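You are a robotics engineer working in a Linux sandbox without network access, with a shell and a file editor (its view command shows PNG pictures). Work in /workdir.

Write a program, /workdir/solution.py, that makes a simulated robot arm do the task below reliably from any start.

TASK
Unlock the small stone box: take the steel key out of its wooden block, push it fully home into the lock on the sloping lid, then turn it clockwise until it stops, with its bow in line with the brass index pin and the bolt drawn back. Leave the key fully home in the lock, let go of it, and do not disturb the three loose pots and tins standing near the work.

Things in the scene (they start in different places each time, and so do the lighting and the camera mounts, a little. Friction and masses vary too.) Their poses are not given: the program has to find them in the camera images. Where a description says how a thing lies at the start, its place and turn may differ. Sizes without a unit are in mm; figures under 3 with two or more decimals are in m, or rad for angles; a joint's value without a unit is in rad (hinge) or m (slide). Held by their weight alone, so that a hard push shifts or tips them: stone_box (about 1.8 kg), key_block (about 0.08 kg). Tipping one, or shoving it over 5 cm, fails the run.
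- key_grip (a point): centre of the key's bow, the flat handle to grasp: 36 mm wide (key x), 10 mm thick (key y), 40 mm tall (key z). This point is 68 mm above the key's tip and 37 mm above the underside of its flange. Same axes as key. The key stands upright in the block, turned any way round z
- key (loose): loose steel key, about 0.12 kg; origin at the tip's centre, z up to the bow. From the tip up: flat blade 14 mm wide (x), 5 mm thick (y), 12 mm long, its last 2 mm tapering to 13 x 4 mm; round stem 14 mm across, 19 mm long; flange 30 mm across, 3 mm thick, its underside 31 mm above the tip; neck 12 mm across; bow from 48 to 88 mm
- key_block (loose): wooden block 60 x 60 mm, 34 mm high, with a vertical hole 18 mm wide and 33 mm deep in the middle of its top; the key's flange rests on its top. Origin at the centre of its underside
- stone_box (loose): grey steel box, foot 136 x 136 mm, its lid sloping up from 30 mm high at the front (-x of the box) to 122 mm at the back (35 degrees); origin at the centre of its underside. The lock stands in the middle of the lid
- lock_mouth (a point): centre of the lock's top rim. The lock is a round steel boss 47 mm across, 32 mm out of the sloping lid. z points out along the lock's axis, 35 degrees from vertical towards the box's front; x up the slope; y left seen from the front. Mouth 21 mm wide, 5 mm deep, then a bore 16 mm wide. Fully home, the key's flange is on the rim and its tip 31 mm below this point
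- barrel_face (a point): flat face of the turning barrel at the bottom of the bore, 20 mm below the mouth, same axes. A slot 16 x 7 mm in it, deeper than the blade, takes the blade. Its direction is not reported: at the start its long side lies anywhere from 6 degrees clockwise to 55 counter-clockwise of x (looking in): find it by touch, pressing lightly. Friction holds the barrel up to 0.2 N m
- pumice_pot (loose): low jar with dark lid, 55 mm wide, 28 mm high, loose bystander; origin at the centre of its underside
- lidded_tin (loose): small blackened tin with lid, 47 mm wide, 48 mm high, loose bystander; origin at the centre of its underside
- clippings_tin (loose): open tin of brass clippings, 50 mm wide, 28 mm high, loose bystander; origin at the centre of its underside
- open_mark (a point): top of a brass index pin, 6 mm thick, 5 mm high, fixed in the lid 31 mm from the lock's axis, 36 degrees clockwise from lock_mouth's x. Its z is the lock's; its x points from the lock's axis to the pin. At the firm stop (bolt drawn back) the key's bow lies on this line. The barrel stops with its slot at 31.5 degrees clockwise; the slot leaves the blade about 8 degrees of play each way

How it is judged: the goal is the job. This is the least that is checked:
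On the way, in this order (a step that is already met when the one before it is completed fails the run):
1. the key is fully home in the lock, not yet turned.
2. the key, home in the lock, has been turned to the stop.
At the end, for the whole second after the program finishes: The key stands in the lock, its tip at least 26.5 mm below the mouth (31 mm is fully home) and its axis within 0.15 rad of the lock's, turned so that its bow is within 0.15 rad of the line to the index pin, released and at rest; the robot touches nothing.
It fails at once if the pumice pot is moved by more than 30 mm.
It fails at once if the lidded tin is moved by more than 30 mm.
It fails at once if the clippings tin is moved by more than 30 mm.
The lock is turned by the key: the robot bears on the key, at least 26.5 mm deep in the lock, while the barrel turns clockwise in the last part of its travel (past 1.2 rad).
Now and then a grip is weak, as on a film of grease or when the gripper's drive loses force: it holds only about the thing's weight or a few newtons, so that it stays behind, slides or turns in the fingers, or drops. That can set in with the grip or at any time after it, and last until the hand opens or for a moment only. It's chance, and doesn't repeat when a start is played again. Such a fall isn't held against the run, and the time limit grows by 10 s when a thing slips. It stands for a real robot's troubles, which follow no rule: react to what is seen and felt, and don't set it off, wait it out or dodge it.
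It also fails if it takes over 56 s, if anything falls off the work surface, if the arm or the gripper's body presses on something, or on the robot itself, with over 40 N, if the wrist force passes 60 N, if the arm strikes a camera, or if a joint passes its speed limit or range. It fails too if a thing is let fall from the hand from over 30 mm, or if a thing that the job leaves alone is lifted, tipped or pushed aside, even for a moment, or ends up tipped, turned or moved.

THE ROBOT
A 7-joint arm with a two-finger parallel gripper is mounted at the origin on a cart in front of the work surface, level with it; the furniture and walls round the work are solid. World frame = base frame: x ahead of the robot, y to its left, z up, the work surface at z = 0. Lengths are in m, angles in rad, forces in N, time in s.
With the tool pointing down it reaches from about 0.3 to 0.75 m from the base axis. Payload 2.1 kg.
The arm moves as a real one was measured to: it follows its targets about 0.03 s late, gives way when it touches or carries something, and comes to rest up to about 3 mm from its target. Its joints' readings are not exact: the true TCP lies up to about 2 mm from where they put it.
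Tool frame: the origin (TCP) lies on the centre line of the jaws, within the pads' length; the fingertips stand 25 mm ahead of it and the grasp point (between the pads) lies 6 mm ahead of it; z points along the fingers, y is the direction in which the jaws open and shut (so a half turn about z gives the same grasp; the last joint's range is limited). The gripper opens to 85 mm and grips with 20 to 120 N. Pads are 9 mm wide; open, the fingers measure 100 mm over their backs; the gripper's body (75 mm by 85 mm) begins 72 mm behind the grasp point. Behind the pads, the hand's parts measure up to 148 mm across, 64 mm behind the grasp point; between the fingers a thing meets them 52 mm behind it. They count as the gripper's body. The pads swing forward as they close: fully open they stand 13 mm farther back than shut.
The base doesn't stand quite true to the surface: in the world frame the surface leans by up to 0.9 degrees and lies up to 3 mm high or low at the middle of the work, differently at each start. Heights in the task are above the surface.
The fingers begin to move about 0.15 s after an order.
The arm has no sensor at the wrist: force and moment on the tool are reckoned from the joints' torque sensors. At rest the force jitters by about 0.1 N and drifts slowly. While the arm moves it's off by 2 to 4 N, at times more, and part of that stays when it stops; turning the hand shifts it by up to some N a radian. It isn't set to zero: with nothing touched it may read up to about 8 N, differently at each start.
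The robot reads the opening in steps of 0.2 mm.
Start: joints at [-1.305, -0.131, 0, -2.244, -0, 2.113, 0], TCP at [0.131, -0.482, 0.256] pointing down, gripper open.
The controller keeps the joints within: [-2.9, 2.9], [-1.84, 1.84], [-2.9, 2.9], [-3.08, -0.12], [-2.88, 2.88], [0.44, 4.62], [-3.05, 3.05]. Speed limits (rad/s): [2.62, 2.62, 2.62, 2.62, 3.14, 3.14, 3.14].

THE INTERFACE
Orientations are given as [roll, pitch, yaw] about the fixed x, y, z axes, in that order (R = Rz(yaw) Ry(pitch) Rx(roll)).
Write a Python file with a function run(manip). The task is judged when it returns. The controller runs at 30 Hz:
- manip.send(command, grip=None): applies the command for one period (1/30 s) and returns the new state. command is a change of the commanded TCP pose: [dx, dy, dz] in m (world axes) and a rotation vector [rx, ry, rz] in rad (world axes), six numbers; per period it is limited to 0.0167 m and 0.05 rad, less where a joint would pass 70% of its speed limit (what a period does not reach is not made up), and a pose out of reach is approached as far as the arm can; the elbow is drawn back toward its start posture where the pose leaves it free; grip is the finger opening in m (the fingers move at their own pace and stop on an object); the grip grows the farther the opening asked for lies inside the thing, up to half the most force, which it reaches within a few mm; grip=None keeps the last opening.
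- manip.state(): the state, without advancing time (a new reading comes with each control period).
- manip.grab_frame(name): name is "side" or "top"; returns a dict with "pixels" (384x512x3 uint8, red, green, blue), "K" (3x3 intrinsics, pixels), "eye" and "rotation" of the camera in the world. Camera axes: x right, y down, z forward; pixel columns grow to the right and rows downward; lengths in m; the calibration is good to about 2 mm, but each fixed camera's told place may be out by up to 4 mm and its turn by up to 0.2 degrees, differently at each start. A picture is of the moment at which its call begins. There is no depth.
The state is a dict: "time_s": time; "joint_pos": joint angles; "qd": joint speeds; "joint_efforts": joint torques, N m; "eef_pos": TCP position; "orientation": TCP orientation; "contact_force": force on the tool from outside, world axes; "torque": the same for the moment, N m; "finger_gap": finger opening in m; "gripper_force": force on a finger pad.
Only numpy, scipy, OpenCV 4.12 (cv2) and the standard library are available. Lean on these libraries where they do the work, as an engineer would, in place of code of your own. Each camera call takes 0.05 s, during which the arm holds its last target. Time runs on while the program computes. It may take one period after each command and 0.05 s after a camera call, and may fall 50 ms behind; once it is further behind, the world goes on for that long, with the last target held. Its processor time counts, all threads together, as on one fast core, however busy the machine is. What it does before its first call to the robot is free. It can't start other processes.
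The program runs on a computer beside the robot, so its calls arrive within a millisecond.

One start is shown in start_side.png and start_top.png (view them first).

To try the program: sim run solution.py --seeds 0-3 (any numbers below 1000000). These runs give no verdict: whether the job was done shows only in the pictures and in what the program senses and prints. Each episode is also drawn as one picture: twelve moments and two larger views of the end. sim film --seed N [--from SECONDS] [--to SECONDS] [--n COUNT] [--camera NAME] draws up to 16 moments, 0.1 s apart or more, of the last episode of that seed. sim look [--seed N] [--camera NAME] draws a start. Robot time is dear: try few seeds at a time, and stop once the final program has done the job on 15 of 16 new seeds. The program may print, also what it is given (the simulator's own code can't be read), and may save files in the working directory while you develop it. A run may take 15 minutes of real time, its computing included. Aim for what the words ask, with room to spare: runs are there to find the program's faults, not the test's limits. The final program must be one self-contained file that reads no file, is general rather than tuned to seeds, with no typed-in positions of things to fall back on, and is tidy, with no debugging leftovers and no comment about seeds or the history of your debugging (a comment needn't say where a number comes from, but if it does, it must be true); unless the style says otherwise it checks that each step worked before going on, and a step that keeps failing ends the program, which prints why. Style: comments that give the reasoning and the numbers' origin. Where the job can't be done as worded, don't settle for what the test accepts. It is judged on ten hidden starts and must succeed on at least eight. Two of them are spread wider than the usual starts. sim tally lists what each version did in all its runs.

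View /workdir/start_side.png

View /workdir/start_top.png

```bash
cd /workdir; ls -la; sim --help; sim run --help; sim look --help; sim film --help; nproc; python3 -V
```

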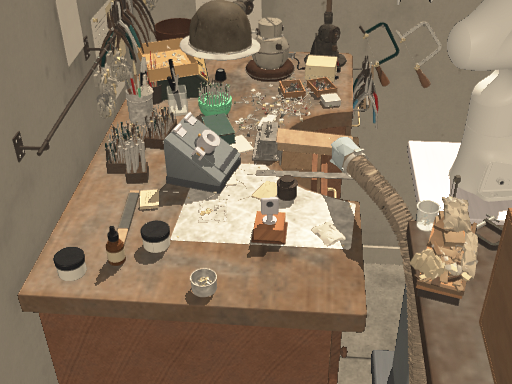

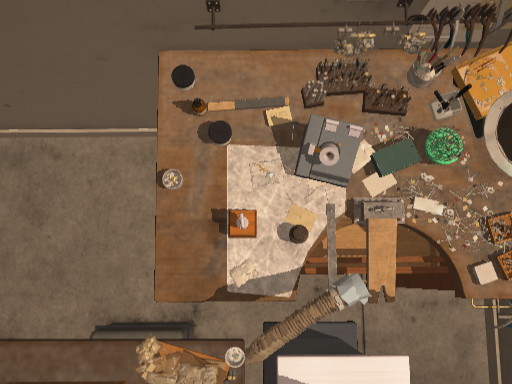

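```text
total 568
drwxr-xr-x  3 agent agent   4096 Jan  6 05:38 .
drwxr-xr-x 23 root  root    4096 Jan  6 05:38 ..
drwxr-xr-x  2 agent agent   4096 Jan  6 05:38 pics
-rw-r--r--  1 agent agent 294747 Jan  1  1970 start_side.png
-rw-r--r--  1 agent agent 270735 Jan  1  1970 start_top.png
usage: sim [-h] {run,look,film,tally} ...

positional arguments:
  {run,look,film,tally}

options:
  -h, --help            show this help message and exit
usage: sim run [-h] [--seeds SEEDS] [--film] program

positional arguments:
  program

options:
  -h, --help     show this help message and exit
  --seeds SEEDS
  --film
usage: sim look [-h] [--seed SEED] [--camera CAMERA]

options:
  -h, --help       show this help message and exit
  --seed SEED
  --camera CAMERA
usage: sim film [-h] [--seed SEED] [--from START] [--to STOP] [--n N]
                [--camera CAMERA]

options:
  -h, --help       show this help message and exit
  --seed SEED
  --from START
  --to STOP
  --n N
  --camera CAMERA
4
Python 3.13.15
```

```bash
cd /workdir; mkdir -p data; cat > grab.py <<'E'
import numpy as np, pickle, os, time
def run(manip):
    d={n:manip.grab_frame(n) for n in ("side","top")}
    d['side2']=manip.grab_frame('side')
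    d['state']=manip.state()
    name='data/g_%d.pkl'%int(time.time()*1000)
    pickle.dump(d,open(name,'wb'))
    print(name)
    for n in ("side","top"): print(n,{k:np.round(v,4).tolist() for k,v in d[n].items() if k!='pixels'})
    print(d['state'])
E
time sim run grab.py --seeds 0-1; time sim look --seed 5 --camera top; ls pics data; sim tally
```

```text
seed 0: ran (1.45 s)
  peaks (forces smoothed over 0.04 s; joint_speed as a share of its limit): {'wrist_N': 0.09, 'joint_speed': 0.0}
  printed:
    data/g_1799216199629.pkl
    side {'K': [[656.6745, 0.0, 250.3814], [0.0, 656.6745, 186.3318], [0.0, 0.0, 1.0]], 'eye': [0.3913, 1.2897, 0.8442], 'rotation': [-2.172, 0.0127, -3.0405]}
    top {'K': [[567.0948, 0.0, 251.4925], [0.0, 567.0948, 190.002], [0.0, 0.0, 1.0]], 'eye': [0.3304, 0.2197, 1.3892], 'rotation': [-2.9892, 0.006, -1.5668]}
    {'time_s': 0.15, 'joint_pos': array([-1.30501265e+00, -1.31878005e-01,  7.59174658e-06, -2.24576690e+00,
           -2.85012389e-05,  2.11197965e+00,  4.69894077e-06]), 'qd': array([-0.00257384, -0.00156891,  0.00022423, -0.00198387,  0.00097459,
           -0.00109369,  0.00169124]), 'joint_efforts': array([ -2.07644011, -29.7697761 ,  -2.11003759,  28.03439028,
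             0.34514958,   4.23977718,   0.15498343]), 'eef_pos': array([ 0.13109248, -0.48156734,  0.2556946 ]), 'orientation': array([ 3.14156725e+00,  1.90924462e-03, -1.30499514e+00]), 'contact_force': array([ 2.75374768,  3.77161389, -6.01329361]), 'torque': array([ 0.62942326, -0.19806716,  0.18622263]), 'gripper_force': 0.0, 'finger_gap': 0.085312}
seed 1: ran (1.45 s)
  peaks (forces smoothed over 0.04 s; joint_speed as a share of its limit): {'wrist_N': 0.04, 'joint_speed': 0.0}
  printed:
    data/g_1799216199742.pkl
    side {'K': [[656.6745, 0.0, 250.3814], [0.0, 656.6745, 186.3318], [0.0, 0.0, 1.0]], 'eye': [0.4193, 1.3026, 0.8558], 'rotation': [-2.1809, -0.0055, -3.0563]}
    top {'K': [[567.0948, 0.0, 251.4925], [0.0, 567.0948, 190.002], [0.0, 0.0, 1.0]], 'eye': [0.3495, 0.221, 1.3856], 'rotation': [-3.026, -0.0066, -1.59]}
    {'time_s': 0.15, 'joint_pos': array([-1.30500779e+00, -1.31884805e-01, -3.70480828e-06, -2.24576949e+00,
           -2.64020150e-05,  2.11197279e+00,  9.73429287e-06]), 'qd': array([-0.001372  , -0.00039839,  0.00060492,  0.00197442, -0.00144465,
            0.00306566,  0.0002486 ]), 'joint_efforts': array([  0.89832793, -27.70775672,   0.82159432,  23.80069834,
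             0.74131733,   2.40094625,  -0.07101737]), 'eef_pos': array([ 0.13108929, -0.48156573,  0.2556962 ]), 'orientation': array([ 3.14157052e+00,  1.91189515e-03, -1.30500760e+00]), 'contact_force': array([ 0.14112939, -4.64565785, -1.60192292]), 'torque': array([ 0.00784968, -0.00097101,  0.01072837]), 'gripper_force': 0.0, 'finger_gap': 0.085312}
2 run
picture: /workdir/pics/look_1.png
data:
g_1799216199629.pkl
g_1799216199742.pkl

pics:
look_1.png
version 1, grab.py: 2 runs, on seeds 0-1; peak wrist force 0 N, highest fall 0 mm, largest shift of a thing to be left alone 0 mm
The program as it stands hasn't run.

real	0m7.823s
user	0m0.020s
sys	0m0.022s

real	0m3.512s
user	0m0.020s
sys	0m0.011s
```

```bash
cd /workdir; sim run grab.py --seeds 2-19 | grep -E "^seed|data/" > log.txt; python3 - <<'E'
import re,os
t=open('log.txt').read()
m=re.findall(r'seed (\d+):.*\n\s+(data/\S+)',t)+[('0','data/g_1799216199629.pkl'),('1','data/g_1799216199742.pkl')]
for s,f in m: os.rename(f,'data/s%s.pkl'%s)
import pickle,numpy as np,cv2
for cam,(x0,x1,y0,y1) in (('top',(150,450,60,310)),('side',(60,360,70,320))):
    ims=[pickle.load(open('data/s%d.pkl'%i,'rb'))[cam]['pixels'][y0:y1,x0:x1,::-1] for i in range(20)]
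    cv2.imwrite('pics/all_%s.png'%cam,np.vstack([np.hstack(ims[i*5:i*5+5]) for i in range(4)]))
d=pickle.load(open('data/s0.pkl','rb'));print((d['side']['pixels'].astype(float)-d['side2']['pixels']).std())
E
```

View /workdir/pics/all_top.png

View /workdir/pics/all_side.png

```text
0.743951184313105
```

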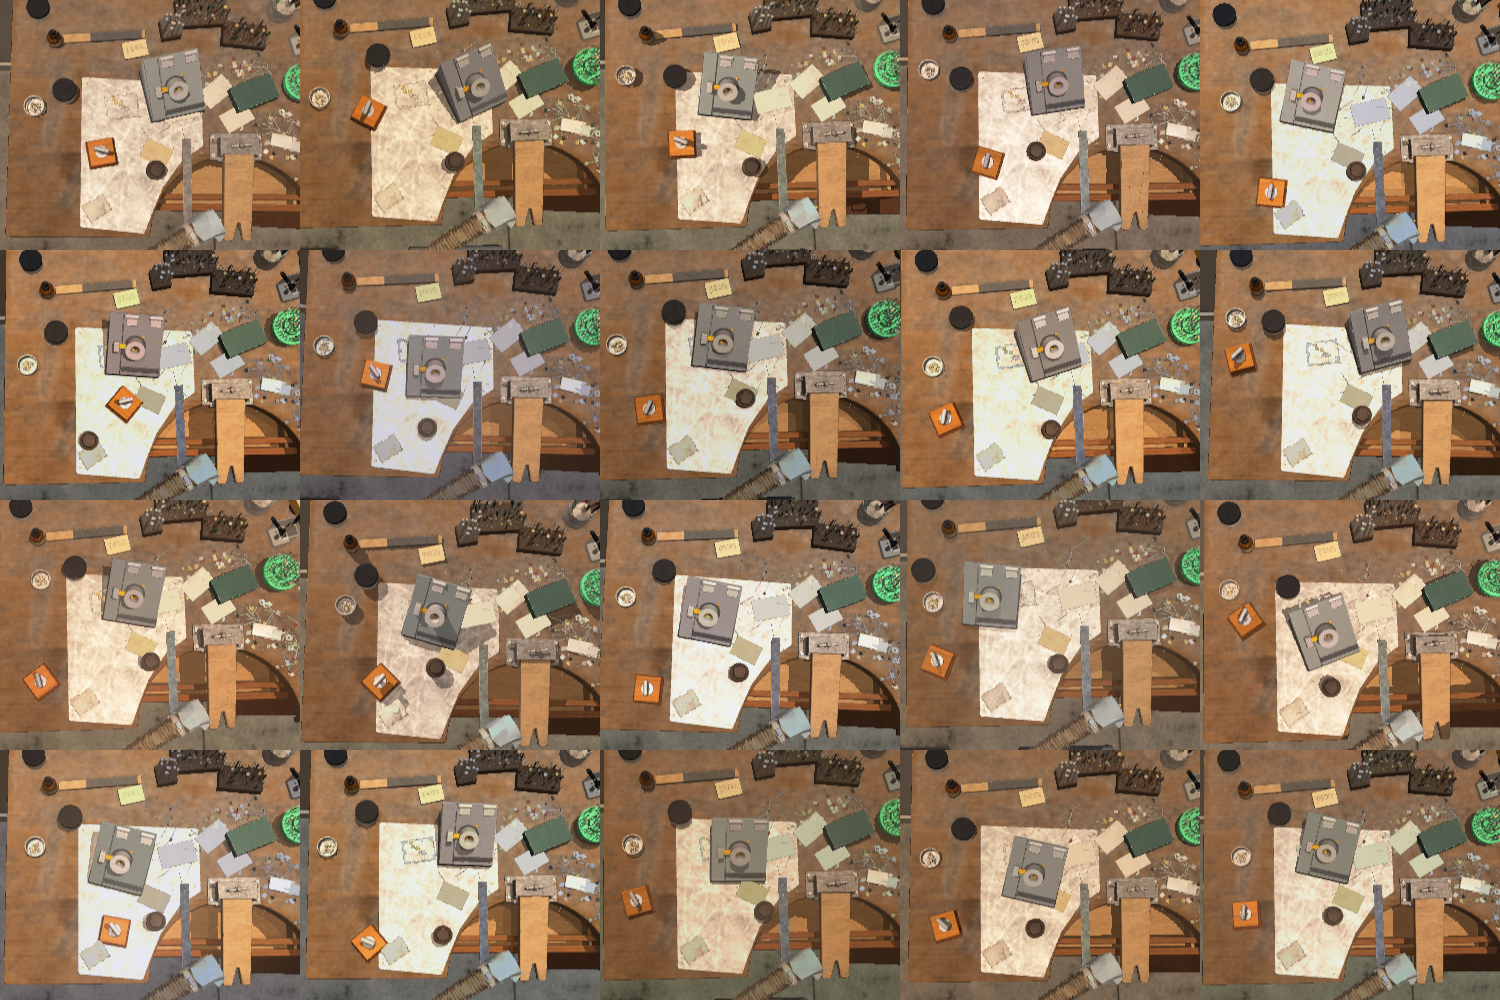

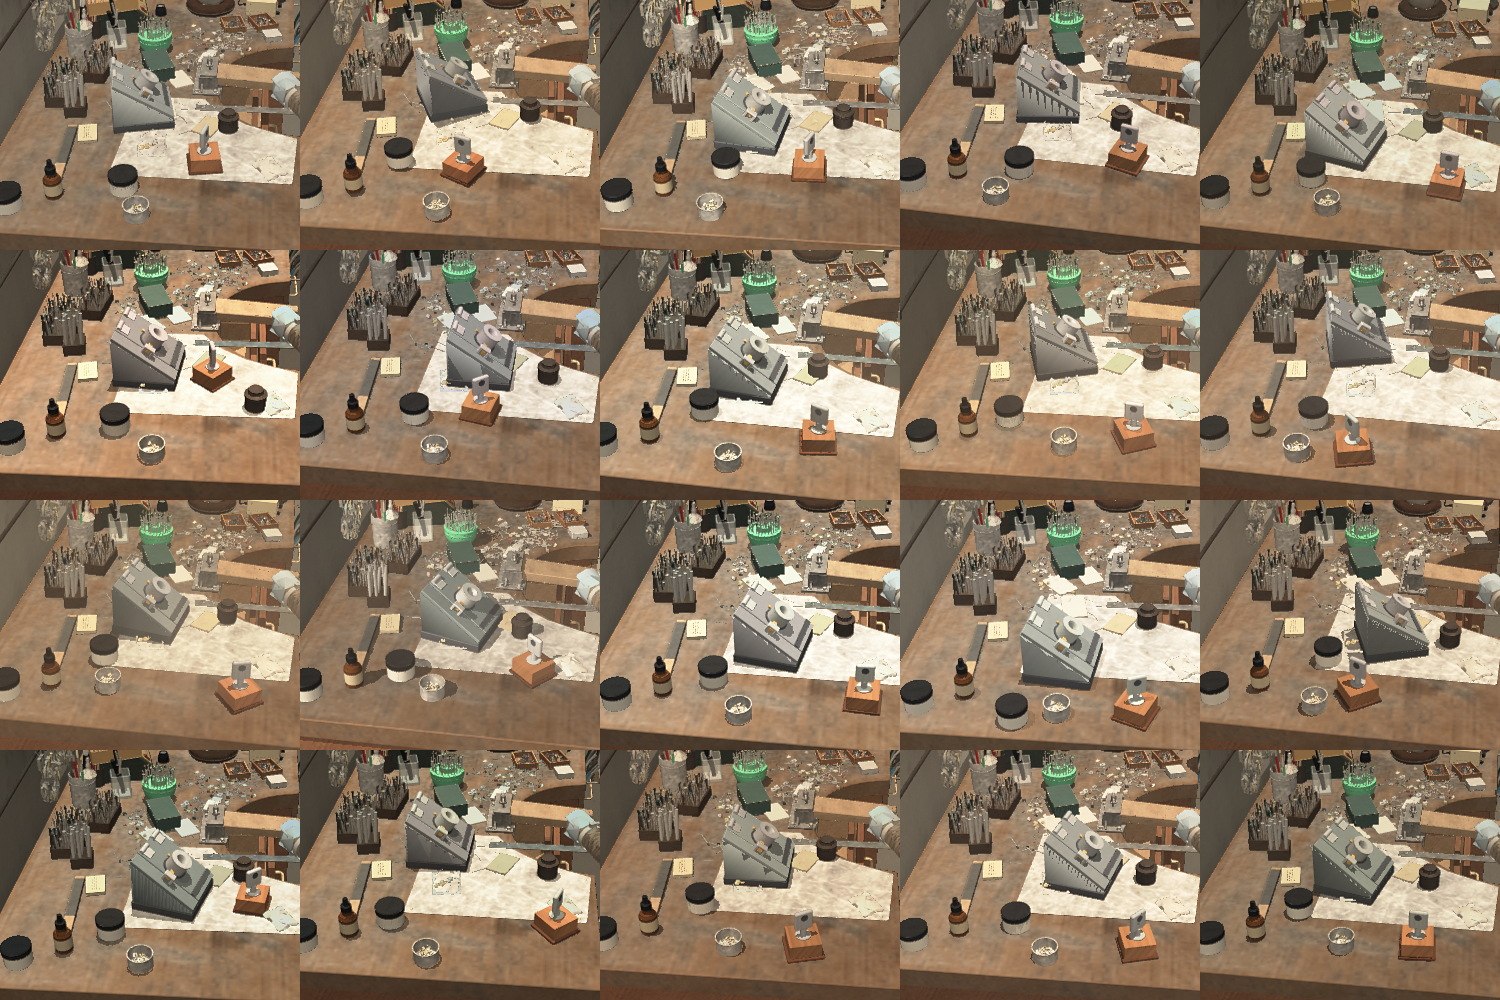

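```bash
cd /workdir; python3 - <<'E'
import pickle,numpy as np,cv2
def crop(s,cam,cx,cy,r,z):
    im=pickle.load(open('data/s%d.pkl'%s,'rb'))[cam]['pixels'][cy-r:cy+r,cx-r:cx+r,::-1]
    return cv2.resize(im,None,fx=z,fy=z,interpolation=cv2.INTER_CUBIC)
a=np.hstack([crop(5,'top',283,155,50,6),crop(13,'top',242,155,50,6),crop(1,'top',323,145,50,6)])
b=np.hstack([crop(5,'side',207,168,50,6),crop(13,'side',222,212,50,6),crop(1,'side',212,155,50,6)])
cv2.imwrite('pics/z.png',np.vstack([a,b]))
a=np.hstack([crop(5,'top',274,213,25,8),crop(13,'top',188,221,25,8),crop(7,'top',199,219,25,8),crop(12,'top',198,249,25,8)])
b=np.hstack([crop(5,'side',272,186,33,6),crop(13,'side',296,272,33,6),crop(7,'side',279,250,33,6),crop(12,'side',323,258,33,6)])
cv2.imwrite('pics/z2.png',np.vstack([a,cv2.resize(b,(1600,400))]))
E
```

View /workdir/pics/z.png

View /workdir/pics/z2.png

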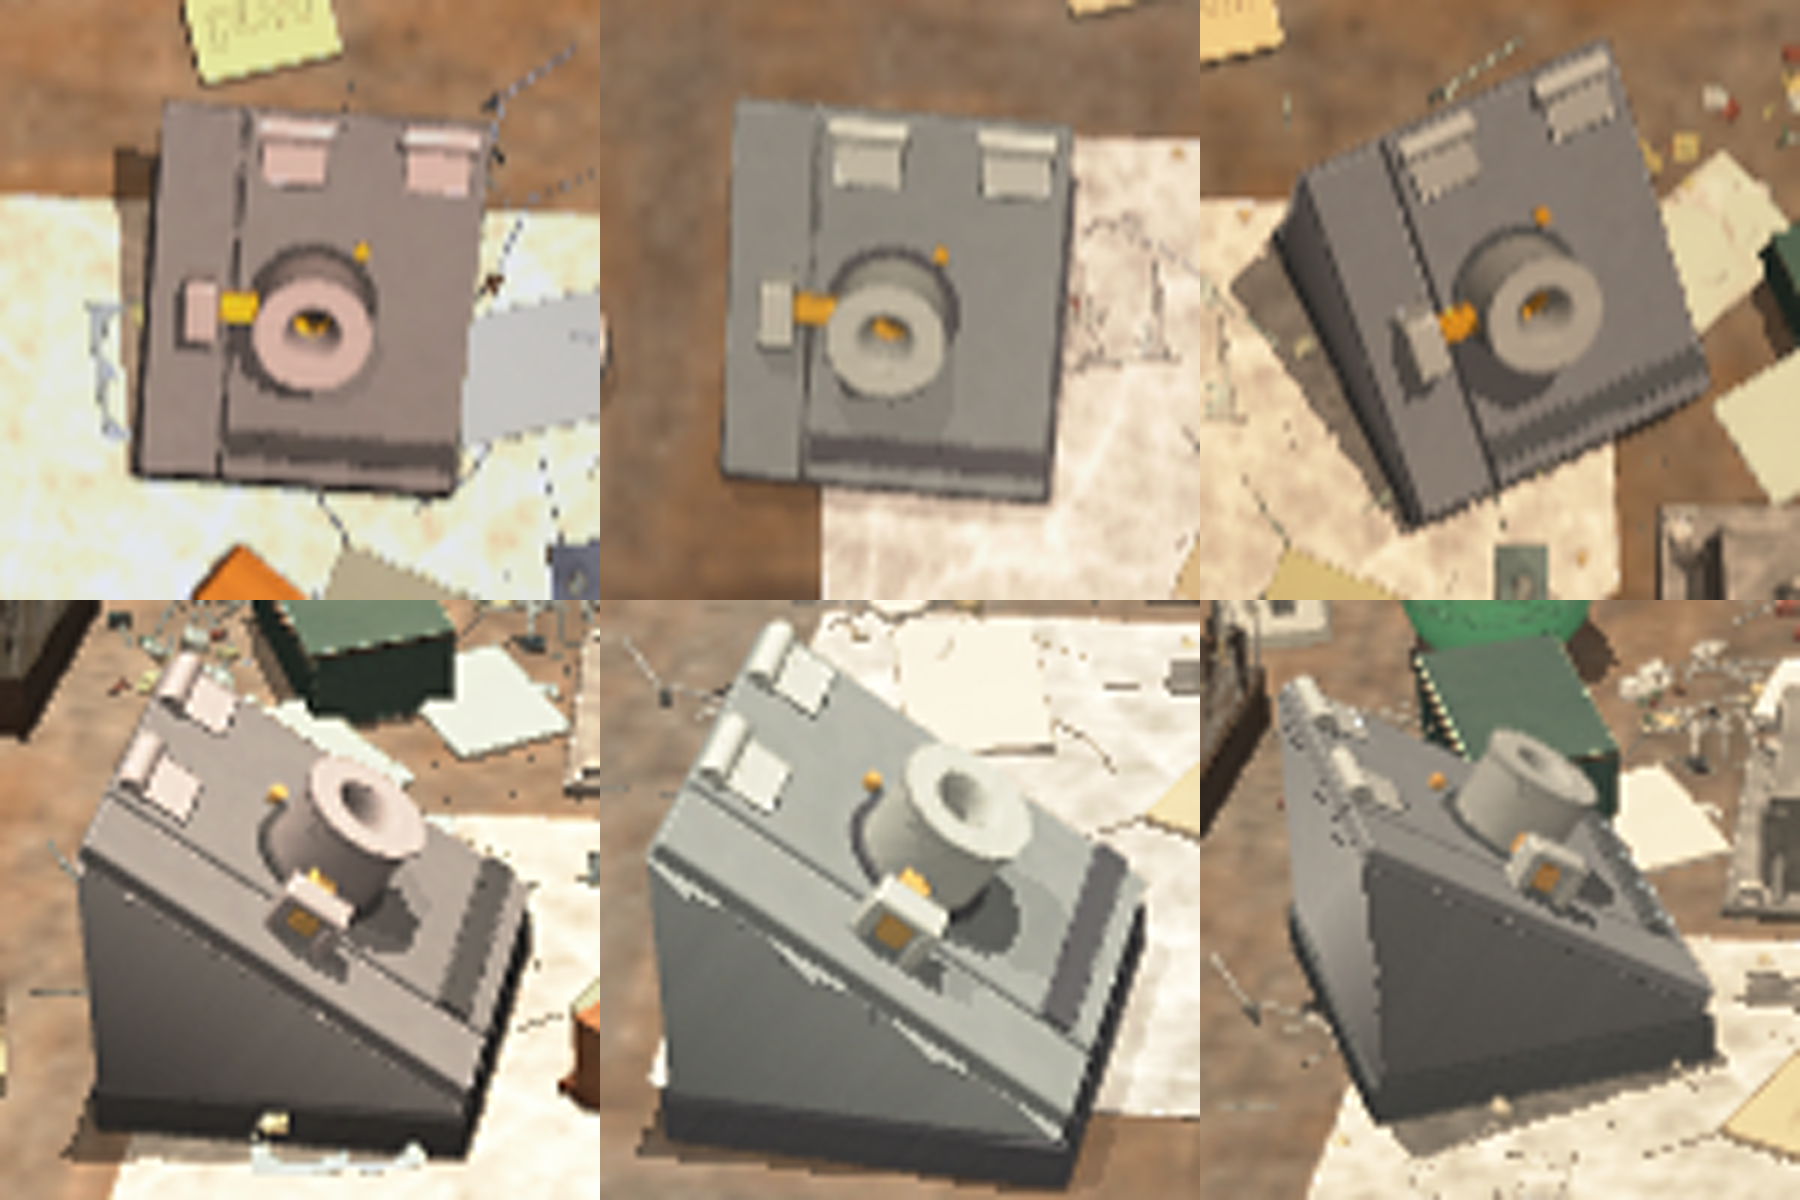

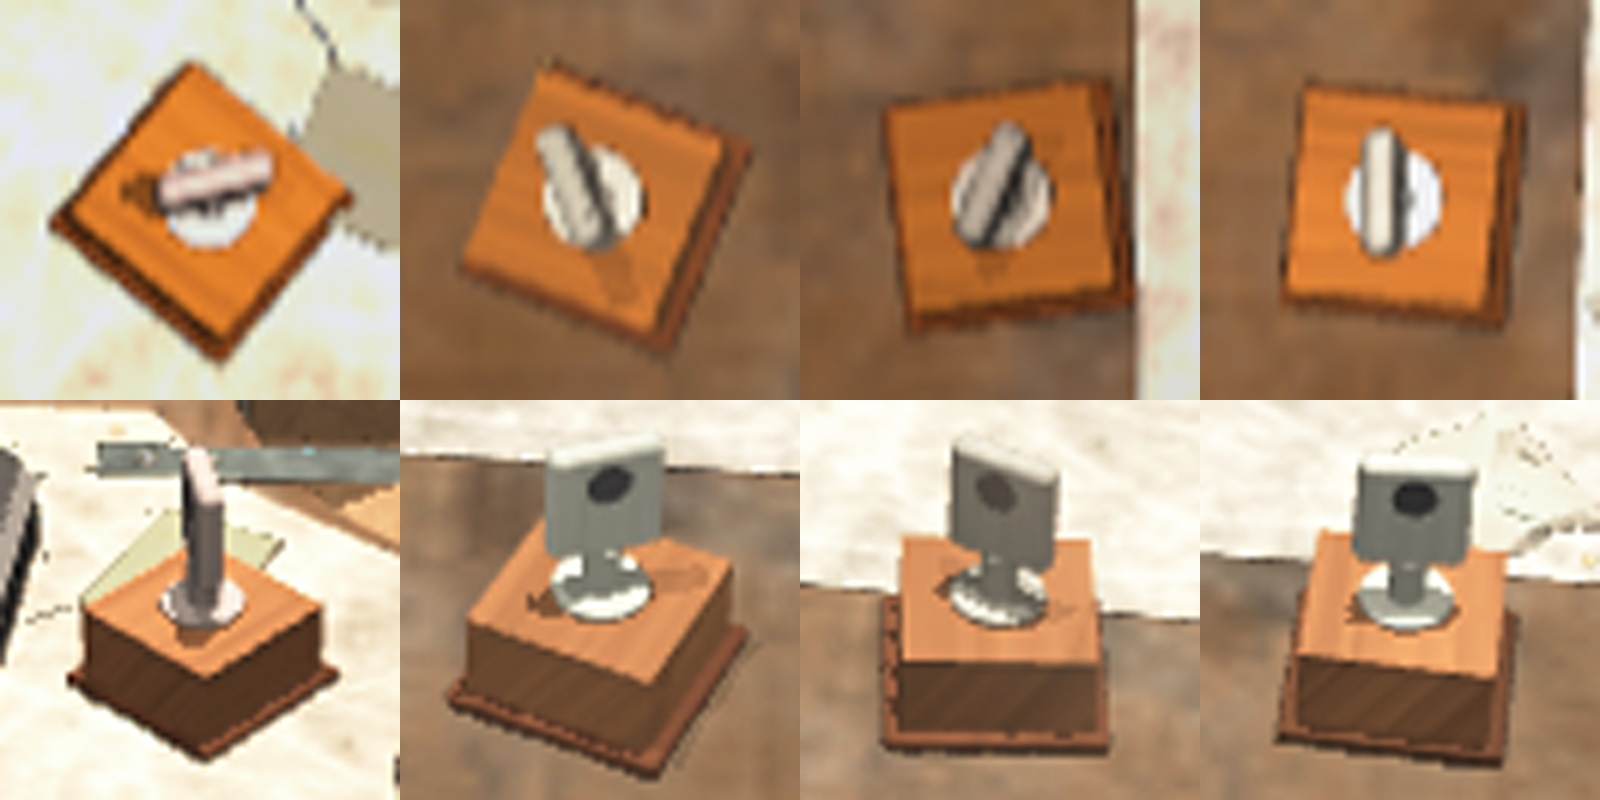

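```bash
cd /workdir; cat > vis.py <<'E'
import cv2
import numpy as np
from scipy.optimize import least_squares
from scipy.spatial import ConvexHull
from scipy.spatial.transform import Rotation

MM = 1e-3
DEG = np.pi / 180
EX, EY, EZ = np.eye(3)


def pose(position=(0, 0, 0), rotvec=(0, 0, 0)):
    T = np.eye(4)
    T[:3, :3] = cv2.Rodrigues(np.asarray(rotvec, float))[0]
    T[:3, 3] = position
    return T


def apply(T, points):
    return points @ T[:3, :3].T + T[:3, 3]

inv = np.linalg.inv

class Shape:
    """Convex solids and points along their edges. Built in mm, stored in m."""

    def __init__(self, spacing):
        self.spacing = spacing
        self.edges = []
        self.solids = []
        self.cylinders = []

    def sample(self, a, b):
        length = np.linalg.norm(b - a)
        n = max(1, round(length / (self.spacing * MM)))
        s = (np.arange(n)[:, None] + 0.5) / n
        return np.hstack([a + s * (b - a), np.tile((b - a) / length, (n, 1))])

    def line(self, a, b, T=np.eye(4)):
        self.edges.append(self.sample(*apply(T, np.array([a, b]) * MM)))

    def loop(self, corners, T=np.eye(4)):
        for a, b in zip(corners, np.roll(corners, 1, axis=0)):
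            self.line(a, b, T)

    def circle(self, radius, z, T=np.eye(4)):
        a = np.linspace(0, 2 * np.pi, max(12, round(2 * np.pi * radius / self.spacing)), endpoint=False)
        c, s, o = np.cos(a), np.sin(a), np.zeros_like(a)
        points = apply(T, np.c_[radius * c, radius * s, o + z] * MM)
        self.edges.append(np.hstack([points, np.c_[-s, c, o] @ T[:3, :3].T]))
        return points

    def solid(self, points):
        self.solids.append(np.unique(ConvexHull(points).equations.round(7), axis=0))

    def prism(self, bottom, top, T=np.eye(4)):
        self.loop(bottom, T)
        self.loop(top, T)
        for a, b in zip(bottom, top):
            self.line(a, b, T)
        self.solid(apply(T, np.vstack([bottom, top]) * MM))

    def cylinder(self, radius, z0, z1, T=np.eye(4)):
        self.solid(np.vstack([self.circle(radius, z, T) for z in (z0, z1)]))
        self.cylinders.append((radius * MM, *apply(T, np.outer([z0, z1], EZ) * MM)))

    def visible(self, eye):
        edges = list(self.edges)
        for radius, a, b in self.cylinders:
            side = np.cross(b - a, eye - a)
            side *= radius / np.linalg.norm(side)
            edges += [self.sample(a + side, b + side), self.sample(a - side, b - side)]
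        edges = np.vstack(edges)
        for planes in self.solids:
            outside = edges[:, :3] @ planes[:, :3].T + planes[:, 3] + 0.1 * MM
            rate = (eye - edges[:, :3]) @ planes[:, :3].T + 1e-12
            t = -outside / rate
            enter = np.where(rate < 0, t, 0).max(axis=1)
            leave = np.where(rate > 0, t, 1).min(axis=1)
            edges = edges[enter >= leave]
        return edges[:, :3], edges[:, 3:]


def rect(x0, x1, y0, y1, z):
    return np.array([[x0, y0, z], [x1, y0, z], [x1, y1, z], [x0, y1, z]], float)

def square(h,z): return rect(-h,h,-h,h,z)

SLOPE = 35 * DEG
LID = pose([0, 0, 76 * MM], -SLOPE * EY)
MOUTH = LID @ pose([0, 0, 32 * MM])

def box_shape():
    s = Shape(4)
    s.prism(square(68,0), square(68,14))
    top = square(66,0); top[:,2]=76+top[:,0]*np.tan(SLOPE)
    s.prism(square(66,14), top)
    s.spacing=2.5
    s.cylinder(23.5,0,32,LID)
    s.circle(10.5,32,LID)
    return s

def block_shape():
    s=Shape(3)
    s.prism(square(30,4),square(30,34))
    s.prism(square(33,0),square(33,4))
    return s

def key_shape():
    s=Shape(2)
    s.cylinder(15,31,34); s.cylinder(6,34,48)
    s.prism(rect(-18,18,-5,5,48),rect(-18,18,-5,5,88))
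    return s

class View:
    def __init__(self, frame):
        self.K = np.asarray(frame["K"], float)
        self.eye = np.asarray(frame["eye"], float)
        self.R = Rotation.from_euler("xyz", frame["rotation"]).as_matrix()
        self.rgb = np.asarray(frame["pixels"]).astype(np.float32)
        smooth = cv2.GaussianBlur(self.rgb, (0, 0), 0.6)
        self.gx = cv2.Scharr(smooth, -1, 1, 0, scale=1 / 32)
        self.gy = cv2.Scharr(smooth, -1, 0, 1, scale=1 / 32)

    def project(self, points):
        p = (points - self.eye) @ (self.R @ self.K.T)
        return p[..., :2] / p[..., 2:]

    def on_plane(self, pixel, z):
        ray = self.R @ np.linalg.solve(self.K, [*pixel, 1.0])
        return self.eye + ray * (z - self.eye[2]) / ray[2]

    def outline(self, points, tangents):
        uv = self.project(points)
        d = self.project(points + MM * tangents) - uv
        d /= np.linalg.norm(d, axis=-1, keepdims=True) + 1e-9
        return uv, d[..., ::-1] * [1, -1]

    def contrast(self, uv, normals):
        uv = uv.astype(np.float32); normals=normals.astype(np.float32)
        gx = cv2.remap(self.gx, uv, None, cv2.INTER_LINEAR)
        gy = cv2.remap(self.gy, uv, None, cv2.INTER_LINEAR)
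        across = gx * normals[..., :1] + gy * normals[..., 1:]
        along = gy * normals[..., :1] - gx * normals[..., 1:]
        return np.maximum(np.sqrt(np.einsum('ijk,ijk->ij',across,across)) - 0.7*np.sqrt(np.einsum('ijk,ijk->ij',along,along)),0)

    def see(self, shape, T):
        p,t = shape.visible(apply(inv(T), self.eye))
        return (p,)+self.outline(apply(T,p), t@T[:3,:3].T)

    def scores(self, shape, T, shifts):
        p,uv,n = self.see(shape,T)
        c = self.contrast(uv[None]+shifts[:,None], n[None])
        return (c/(c+15)).mean(axis=1)
E
cat > t1.py <<'E'
from vis import *
import pickle,time
BOX,BLOCK,KEY=box_shape(),block_shape(),key_shape()
def grid(r,s):
    a=np.arange(-r,r+s/2,s); return np.stack(np.meshgrid(a,a),-1).reshape(-1,2)
def draw(v,items,c,r,z):
    u=np.round(v.project(c)).astype(int)
    im=cv2.getRectSubPix(v.rgb.astype(np.uint8),(2*r+1,2*r+1),(float(u[0]),float(u[1])))[:,:,::-1]
    im=cv2.resize(im,None,fx=z,fy=z,interpolation=cv2.INTER_CUBIC)
    for s,T in items:
        for q in v.see(s,T)[1]:
            cv2.circle(im,tuple(np.round((q-u+r+.5)*z-.5).astype(int).tolist()),1,(0,255,0),-1)
    return im
def tile(ims,n): 
    while len(ims)%n: ims.append(ims[0]*0)
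    return np.vstack([np.hstack(ims[i:i+n]) for i in range(0,len(ims),n)])
if __name__=='__main__':
  ims=[]
  for s in range(12):
    d=pickle.load(open('data/s%d.pkl'%s,'rb')); top=View(d['top'])
    hsv=cv2.cvtColor(top.rgb/255,cv2.COLOR_RGB2HSV)
    g=(hsv[...,1]<0.27)&(hsv[...,2]>0.25)&(hsv[...,2]<0.78)
    o=(hsv[...,1]>0.62)&(hsv[...,0]>15)&(hsv[...,0]<36)&(hsv[...,2]>.5)
    ims.append((np.dstack([g,g,o|g])*255).astype(np.uint8))
  cv2.imwrite('pics/m.png',tile(ims,4))
E
python3 t1.py
```

View /workdir/pics/m.png

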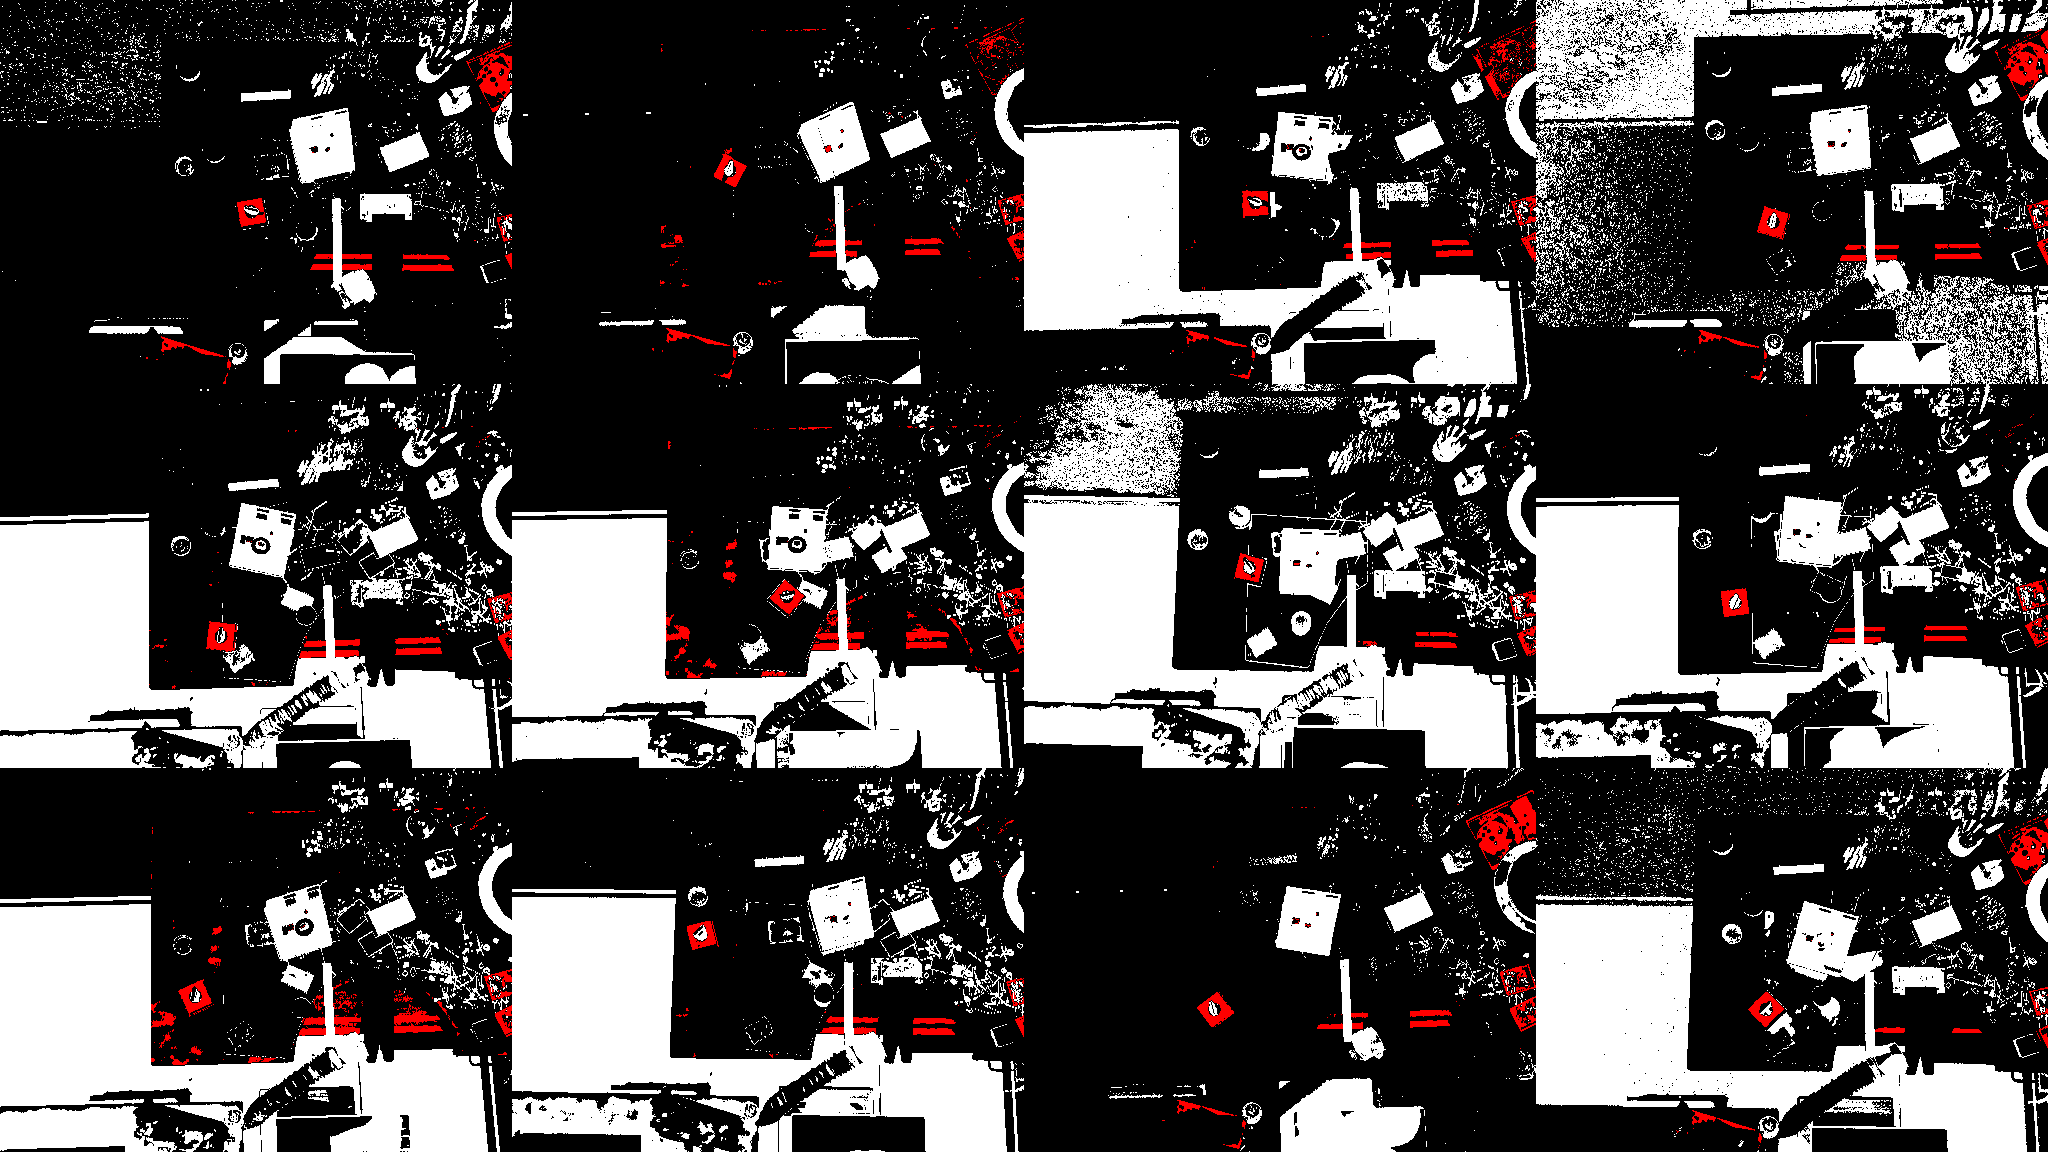

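```bash
cd /workdir; cat >> vis.py <<'E'

def grid(r,s):
    a=np.arange(-r,r+s/2,s); return np.stack(np.meshgrid(a,a),-1).reshape(-1,2)

def peaks(view, response, z, count):
    response=response.copy(); found=[]
    for _ in range(40):
        pixel=cv2.minMaxLoc(response)[3]
        cv2.circle(response,pixel,22,-1e3,-1)
        p=view.on_plane(pixel,z)
        if 0.28<np.hypot(p[0],p[1])<0.85 and p[0]>0.2:
            found.append(p)
            if len(found)==count: break
    return found

def search(view, shape, spots, yaws, shifts):
    best=[]
    for p in spots:
        for yaw in yaws:
            s=view.scores(shape,pose([p[0],p[1],0],yaw*EZ),shifts)
            best.append((s.max(),yaw,view.on_plane(view.project(p)+shifts[s.argmax()],p[2])))
    return max(best,key=lambda b:b[0])

def match(view, shape, T, shift, reach):
    p,uv,n=view.see(shape,T); uv=uv+shift
    steps=np.arange(-reach,reach+.01,0.25)
    c=view.contrast(uv[:,None]+steps[:,None]*n[:,None], n[:,None])
    c=cv2.GaussianBlur(c,(7,1),1.5,borderType=cv2.BORDER_REPLICATE)
    k=c.argmax(1); s=c.max(1)
    ok=(k>0)&(k<len(steps)-1)&(s>4)
    return p[ok],(uv+steps[k,None]*n)[ok],(n*(s/(s+15))[:,None])[ok]

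def fit1(view, shape, T, reach=4):
    """single view: yaw + pixel shift"""
    g=grid(reach,.5); sh=g[view.scores(shape,T,g).argmax()]
    x=np.r_[sh,0]
    for r in (2,1.5,1.5):
        p,uv,n=match(view,shape,T@pose(rotvec=x[2]*EZ),x[:2],r)
        f=lambda x:((view.project(apply(T@pose(rotvec=x[2]*EZ),p))+x[:2]-uv)*n).sum(1)
        x=least_squares(f,x,loss='cauchy',f_scale=.3).x
    return x
E
cat > t2.py <<'E'
from t1 import *
res={}
for s in range(20):
    d=pickle.load(open('data/s%d.pkl'%s,'rb')); t0=time.process_time(); top=View(d['top']); side=View(d['side'])
    hsv=cv2.cvtColor(top.rgb/255,cv2.COLOR_RGB2HSV);S,V=hsv[...,1],hsv[...,2]
    g=((S<0.33)&(V>0.25)&(V<0.8)).astype(np.float32)
    b=lambda a,n:cv2.blur(a,(n,n))
    sc,yaw,p=search(top,BOX,peaks(top,b(g,51)-0.8*b(g,81),.076,3),np.arange(-60,61,5)*DEG,grid(12,1.5))
    sc,yaw,p=search(top,BOX,[p],yaw+np.arange(-5,6,1)*DEG,grid(2,.5))
    T=pose([p[0],p[1],0],yaw*EZ)
    c=S*V
    sb,yb,pb=search(top,BLOCK,peaks(top,b(c,25)-0.4*b(c,9)-.5*b(c,45),.034,3),np.arange(0,90,6)*DEG,grid(4,1))
    B=pose([pb[0],pb[1],0],yb*EZ)
    xs=[fit1(v,sh,P,6) for sh,P in((BOX,T),(BLOCK,B)) for v in (top,side)]
    ys=np.arange(0,180,3)*DEG
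    ks=np.array([[v.scores(KEY,pose([pb[0],pb[1],.003],y*EZ),x[:2]+grid(1,.5)).max() for y in ys] for v,x in zip((top,side),xs[2:])])
    K=pose([pb[0],pb[1],.003],ys[ks.sum(0).argmax()]*EZ)
    print(s,'%.2f %.2f'%(sc,sb),p[:2].round(3),round(yaw/DEG),pb[:2].round(3),*[(x*[1,1,1/DEG]).round(1) for x in xs],ks.argmax(1)*3,'%.1f'%(time.process_time()-t0))
    res[s]=(T,B,K,xs)
pickle.dump(res,open('res.pkl','wb'))
E
cat > t3.py <<'E'
from t1 import *
res=pickle.load(open('res.pkl','rb'))
def avg(ci,oi,F,xr,yr,z=5):
    acc=0
    X,Y=np.meshgrid(np.arange(*xr,1/z),np.arange(*yr,1/z))
    for s,(T,B,K,xs) in res.items():
        v=View(pickle.load(open('data/s%d.pkl'%s,'rb'))[('top','side')[ci]]); x=xs[oi*2+ci]
        P=(T,B)[oi]@pose(rotvec=x[2]*EZ)@F
        uv=v.project(apply(P,np.dstack([X,Y,0*X])*MM))+x[:2]
        acc=acc+cv2.remap(v.rgb,uv.astype(np.float32),None,cv2.INTER_CUBIC)
    im=np.ascontiguousarray(np.clip(acc/len(res),0,255).astype(np.uint8)[:,:,::-1])
    for a in range(xr[0],xr[1],10):
        cv2.putText(im,str(a),((a-xr[0])*z,10),0,.35,(0,0,255))
        for b in range(yr[0],yr[1],10):
            cv2.circle(im,((a-xr[0])*z,(b-yr[0])*z),1,(0,0,255),-1); cv2.putText(im,str(b),(0,(b-yr[0])*z),0,.35,(0,0,255))
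    return im
R=(-90,90)
cv2.imwrite('pics/m.png',tile([avg(0,0,LID,R,R),avg(1,0,LID,R,R),avg(1,0,pose([0,.066,.06],-np.pi/2*EX),R,R),tile([avg(c,0,MOUTH,(-30,20),(-30,20),9) for c in (0,1)]+[avg(c,1,pose([0,0,.034]),(-50,40),(-50,40)) for c in (0,1)],2)],2))
E
export OMP_NUM_THREADS=1; python3 t2.py; python3 t3.py
```

View /workdir/pics/m.png

```text
0 0.55 0.70 [0.641 0.057] 13 [0.485 0.232] [ 0.   0.3 -0. ] [ 1.4  1.4 -0.5] [ 0.1  0.5 -1.8] [ 0.9  1.2 -1.6] [72 84] 1.1
1 0.57 0.61 [0.611 0.036] 24 [0.556 0.286] [-0.  -0.4  1.1] [-1.6 -2.  -0.4] [-0.5  0.7  2.1] [-0.5 -0.6  3. ] [162 165] 0.9
2 0.61 0.63 [0.621 0.15 ] -8 [0.491 0.267] [-0.1  0.6 -1. ] [-0.8  3.1 -0.6] [0.2 0.  0.1] [-1.4  2.8 -0.6] [63 72] 0.9
3 0.57 0.67 [0.631 0.087] 8 [0.443 0.251] [-0.2  0.2 -0.1] [-0.9 -1.7 -0.8] [-0.5  0.2  0.1] [0.4 2.3 0.1] [174 177] 0.9
4 0.65 0.65 [0.619 0.178] -14 [0.398 0.28 ] [ 0.   0.2 -0.6] [-3.6 -0.4  0.4] [-0.5 -0.3 -1.6] [-1.8  0.5  0.1] [168 174] 0.9
5 0.62 0.69 [0.608 0.132] -7 [0.472 0.159] [ 0.6  0.6 -1.2] [-0.7  0.1  1.6] [0.6 0.4 1.7] [-1.3  0.4  1.2] [111  99] 0.9
6 0.62 0.61 [0.543 0.13 ] 0 [0.533 0.271] [-0.1 -0.2 -0.1] [-0.4 -0.6 -1.2] [0.4 0.9 0.3] [0.7 1.4 5.5] [30 36] 0.9
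7 0.60 0.53 [0.609 0.143] -7 [0.45  0.318] [-0.2 -0.1  0.1] [ 0.7 -1.  -0. ] [-0.2  0.2  3. ] [1.2 0.1 1.2] [156   0] 0.9
8 0.64 0.55 [0.608 0.09 ] 17 [0.44  0.345] [ 0.1 -0.2 -0.1] [-1.7 -3.6 -0.5] [-0.6 -2.2 -1.2] [-0.5 -2.5 -1.4] [171 177] 0.9
9 0.58 0.54 [0.63  0.042] 16 [0.583 0.387] [0.  0.4 1.2] [-1.2  3.4  0.9] [ 0.5  1.1 -2.2] [-1.1  5.  -2. ] [117 129] 0.9
10 0.59 0.54 [0.606 0.115] -12 [0.405 0.35 ] [ 0.8  0.6 -0.6] [-0.1  1.3  2.3] [-0.2 -0.9 -0. ] [ 1.9 -0.5  0.2] [21 12] 0.9
11 0.58 0.62 [0.578 0.139] -16 [0.416 0.266] [-0.4  0.5  0.4] [-4.5  0.1  0.1] [ 0.1 -1.5  3.3] [-7.5  1.5  2.5] [144 114] 0.9
12 0.66 0.54 [0.566 0.193] -10 [0.382 0.338] [0.2 0.  0.8] [-0.5 -1.2  0.3] [-0.4  0.4 -4. ] [ 0.3  0.4 -4. ] [9 6] 0.9
13 0.59 0.49 [0.588 0.245] -6 [0.444 0.384] [-0.2 -0.3  0.3] [2.1 0.2 0.7] [-1.   0.2  1.1] [ 4.7 -2.7  1.8] [21 33] 0.9
14 0.63 0.51 [0.527 0.167] 20 [0.571 0.354] [-0.1  0.4  0.6] [-2.8 -1.3  0. ] [-1.   0.5 -2.5] [-2.6  0.3 -2.5] [159 141] 0.9
15 0.65 0.71 [0.568 0.175] -16 [0.405 0.192] [-0.1 -0.2  0.9] [0.7 1.  0.5] [-0.  -0.6  1. ] [ 1.3  2.5 -0.6] [30 54] 0.9
16 0.64 0.64 [0.624 0.06 ] -2 [0.369 0.298] [ 0.1  0.6 -0.3] [-0.8 -1.9 -0.1] [ 0.1  0.4 -1. ] [-0.5 -0.3 -1.5] [69 72] 0.9
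17 0.58 0.44 [0.573 0.131] -1 [0.46  0.376] [-0.2  0.5 -0.6] [-1.3 -3.7 -0.3] [ 0.  -0.5 -0.9] [-2.3 -3.5 -4.1] [30 39] 0.9
18 0.64 0.52 [0.539 0.151] -14 [0.42  0.373] [0.1 0.3 0. ] [ 1.4 -1.3 -0.7] [ 1.2  1.1 -1.1] [ 2.3 -1.2 -2.8] [33 54] 0.8
19 0.60 0.48 [0.602 0.149] -16 [0.451 0.356] [-0.5  0.2  1.4] [-1.5 -1.1  1.1] [ 0.7 -1.3  1.4] [-1.8 -1.9 -2.5] [171   9] 0.9
```

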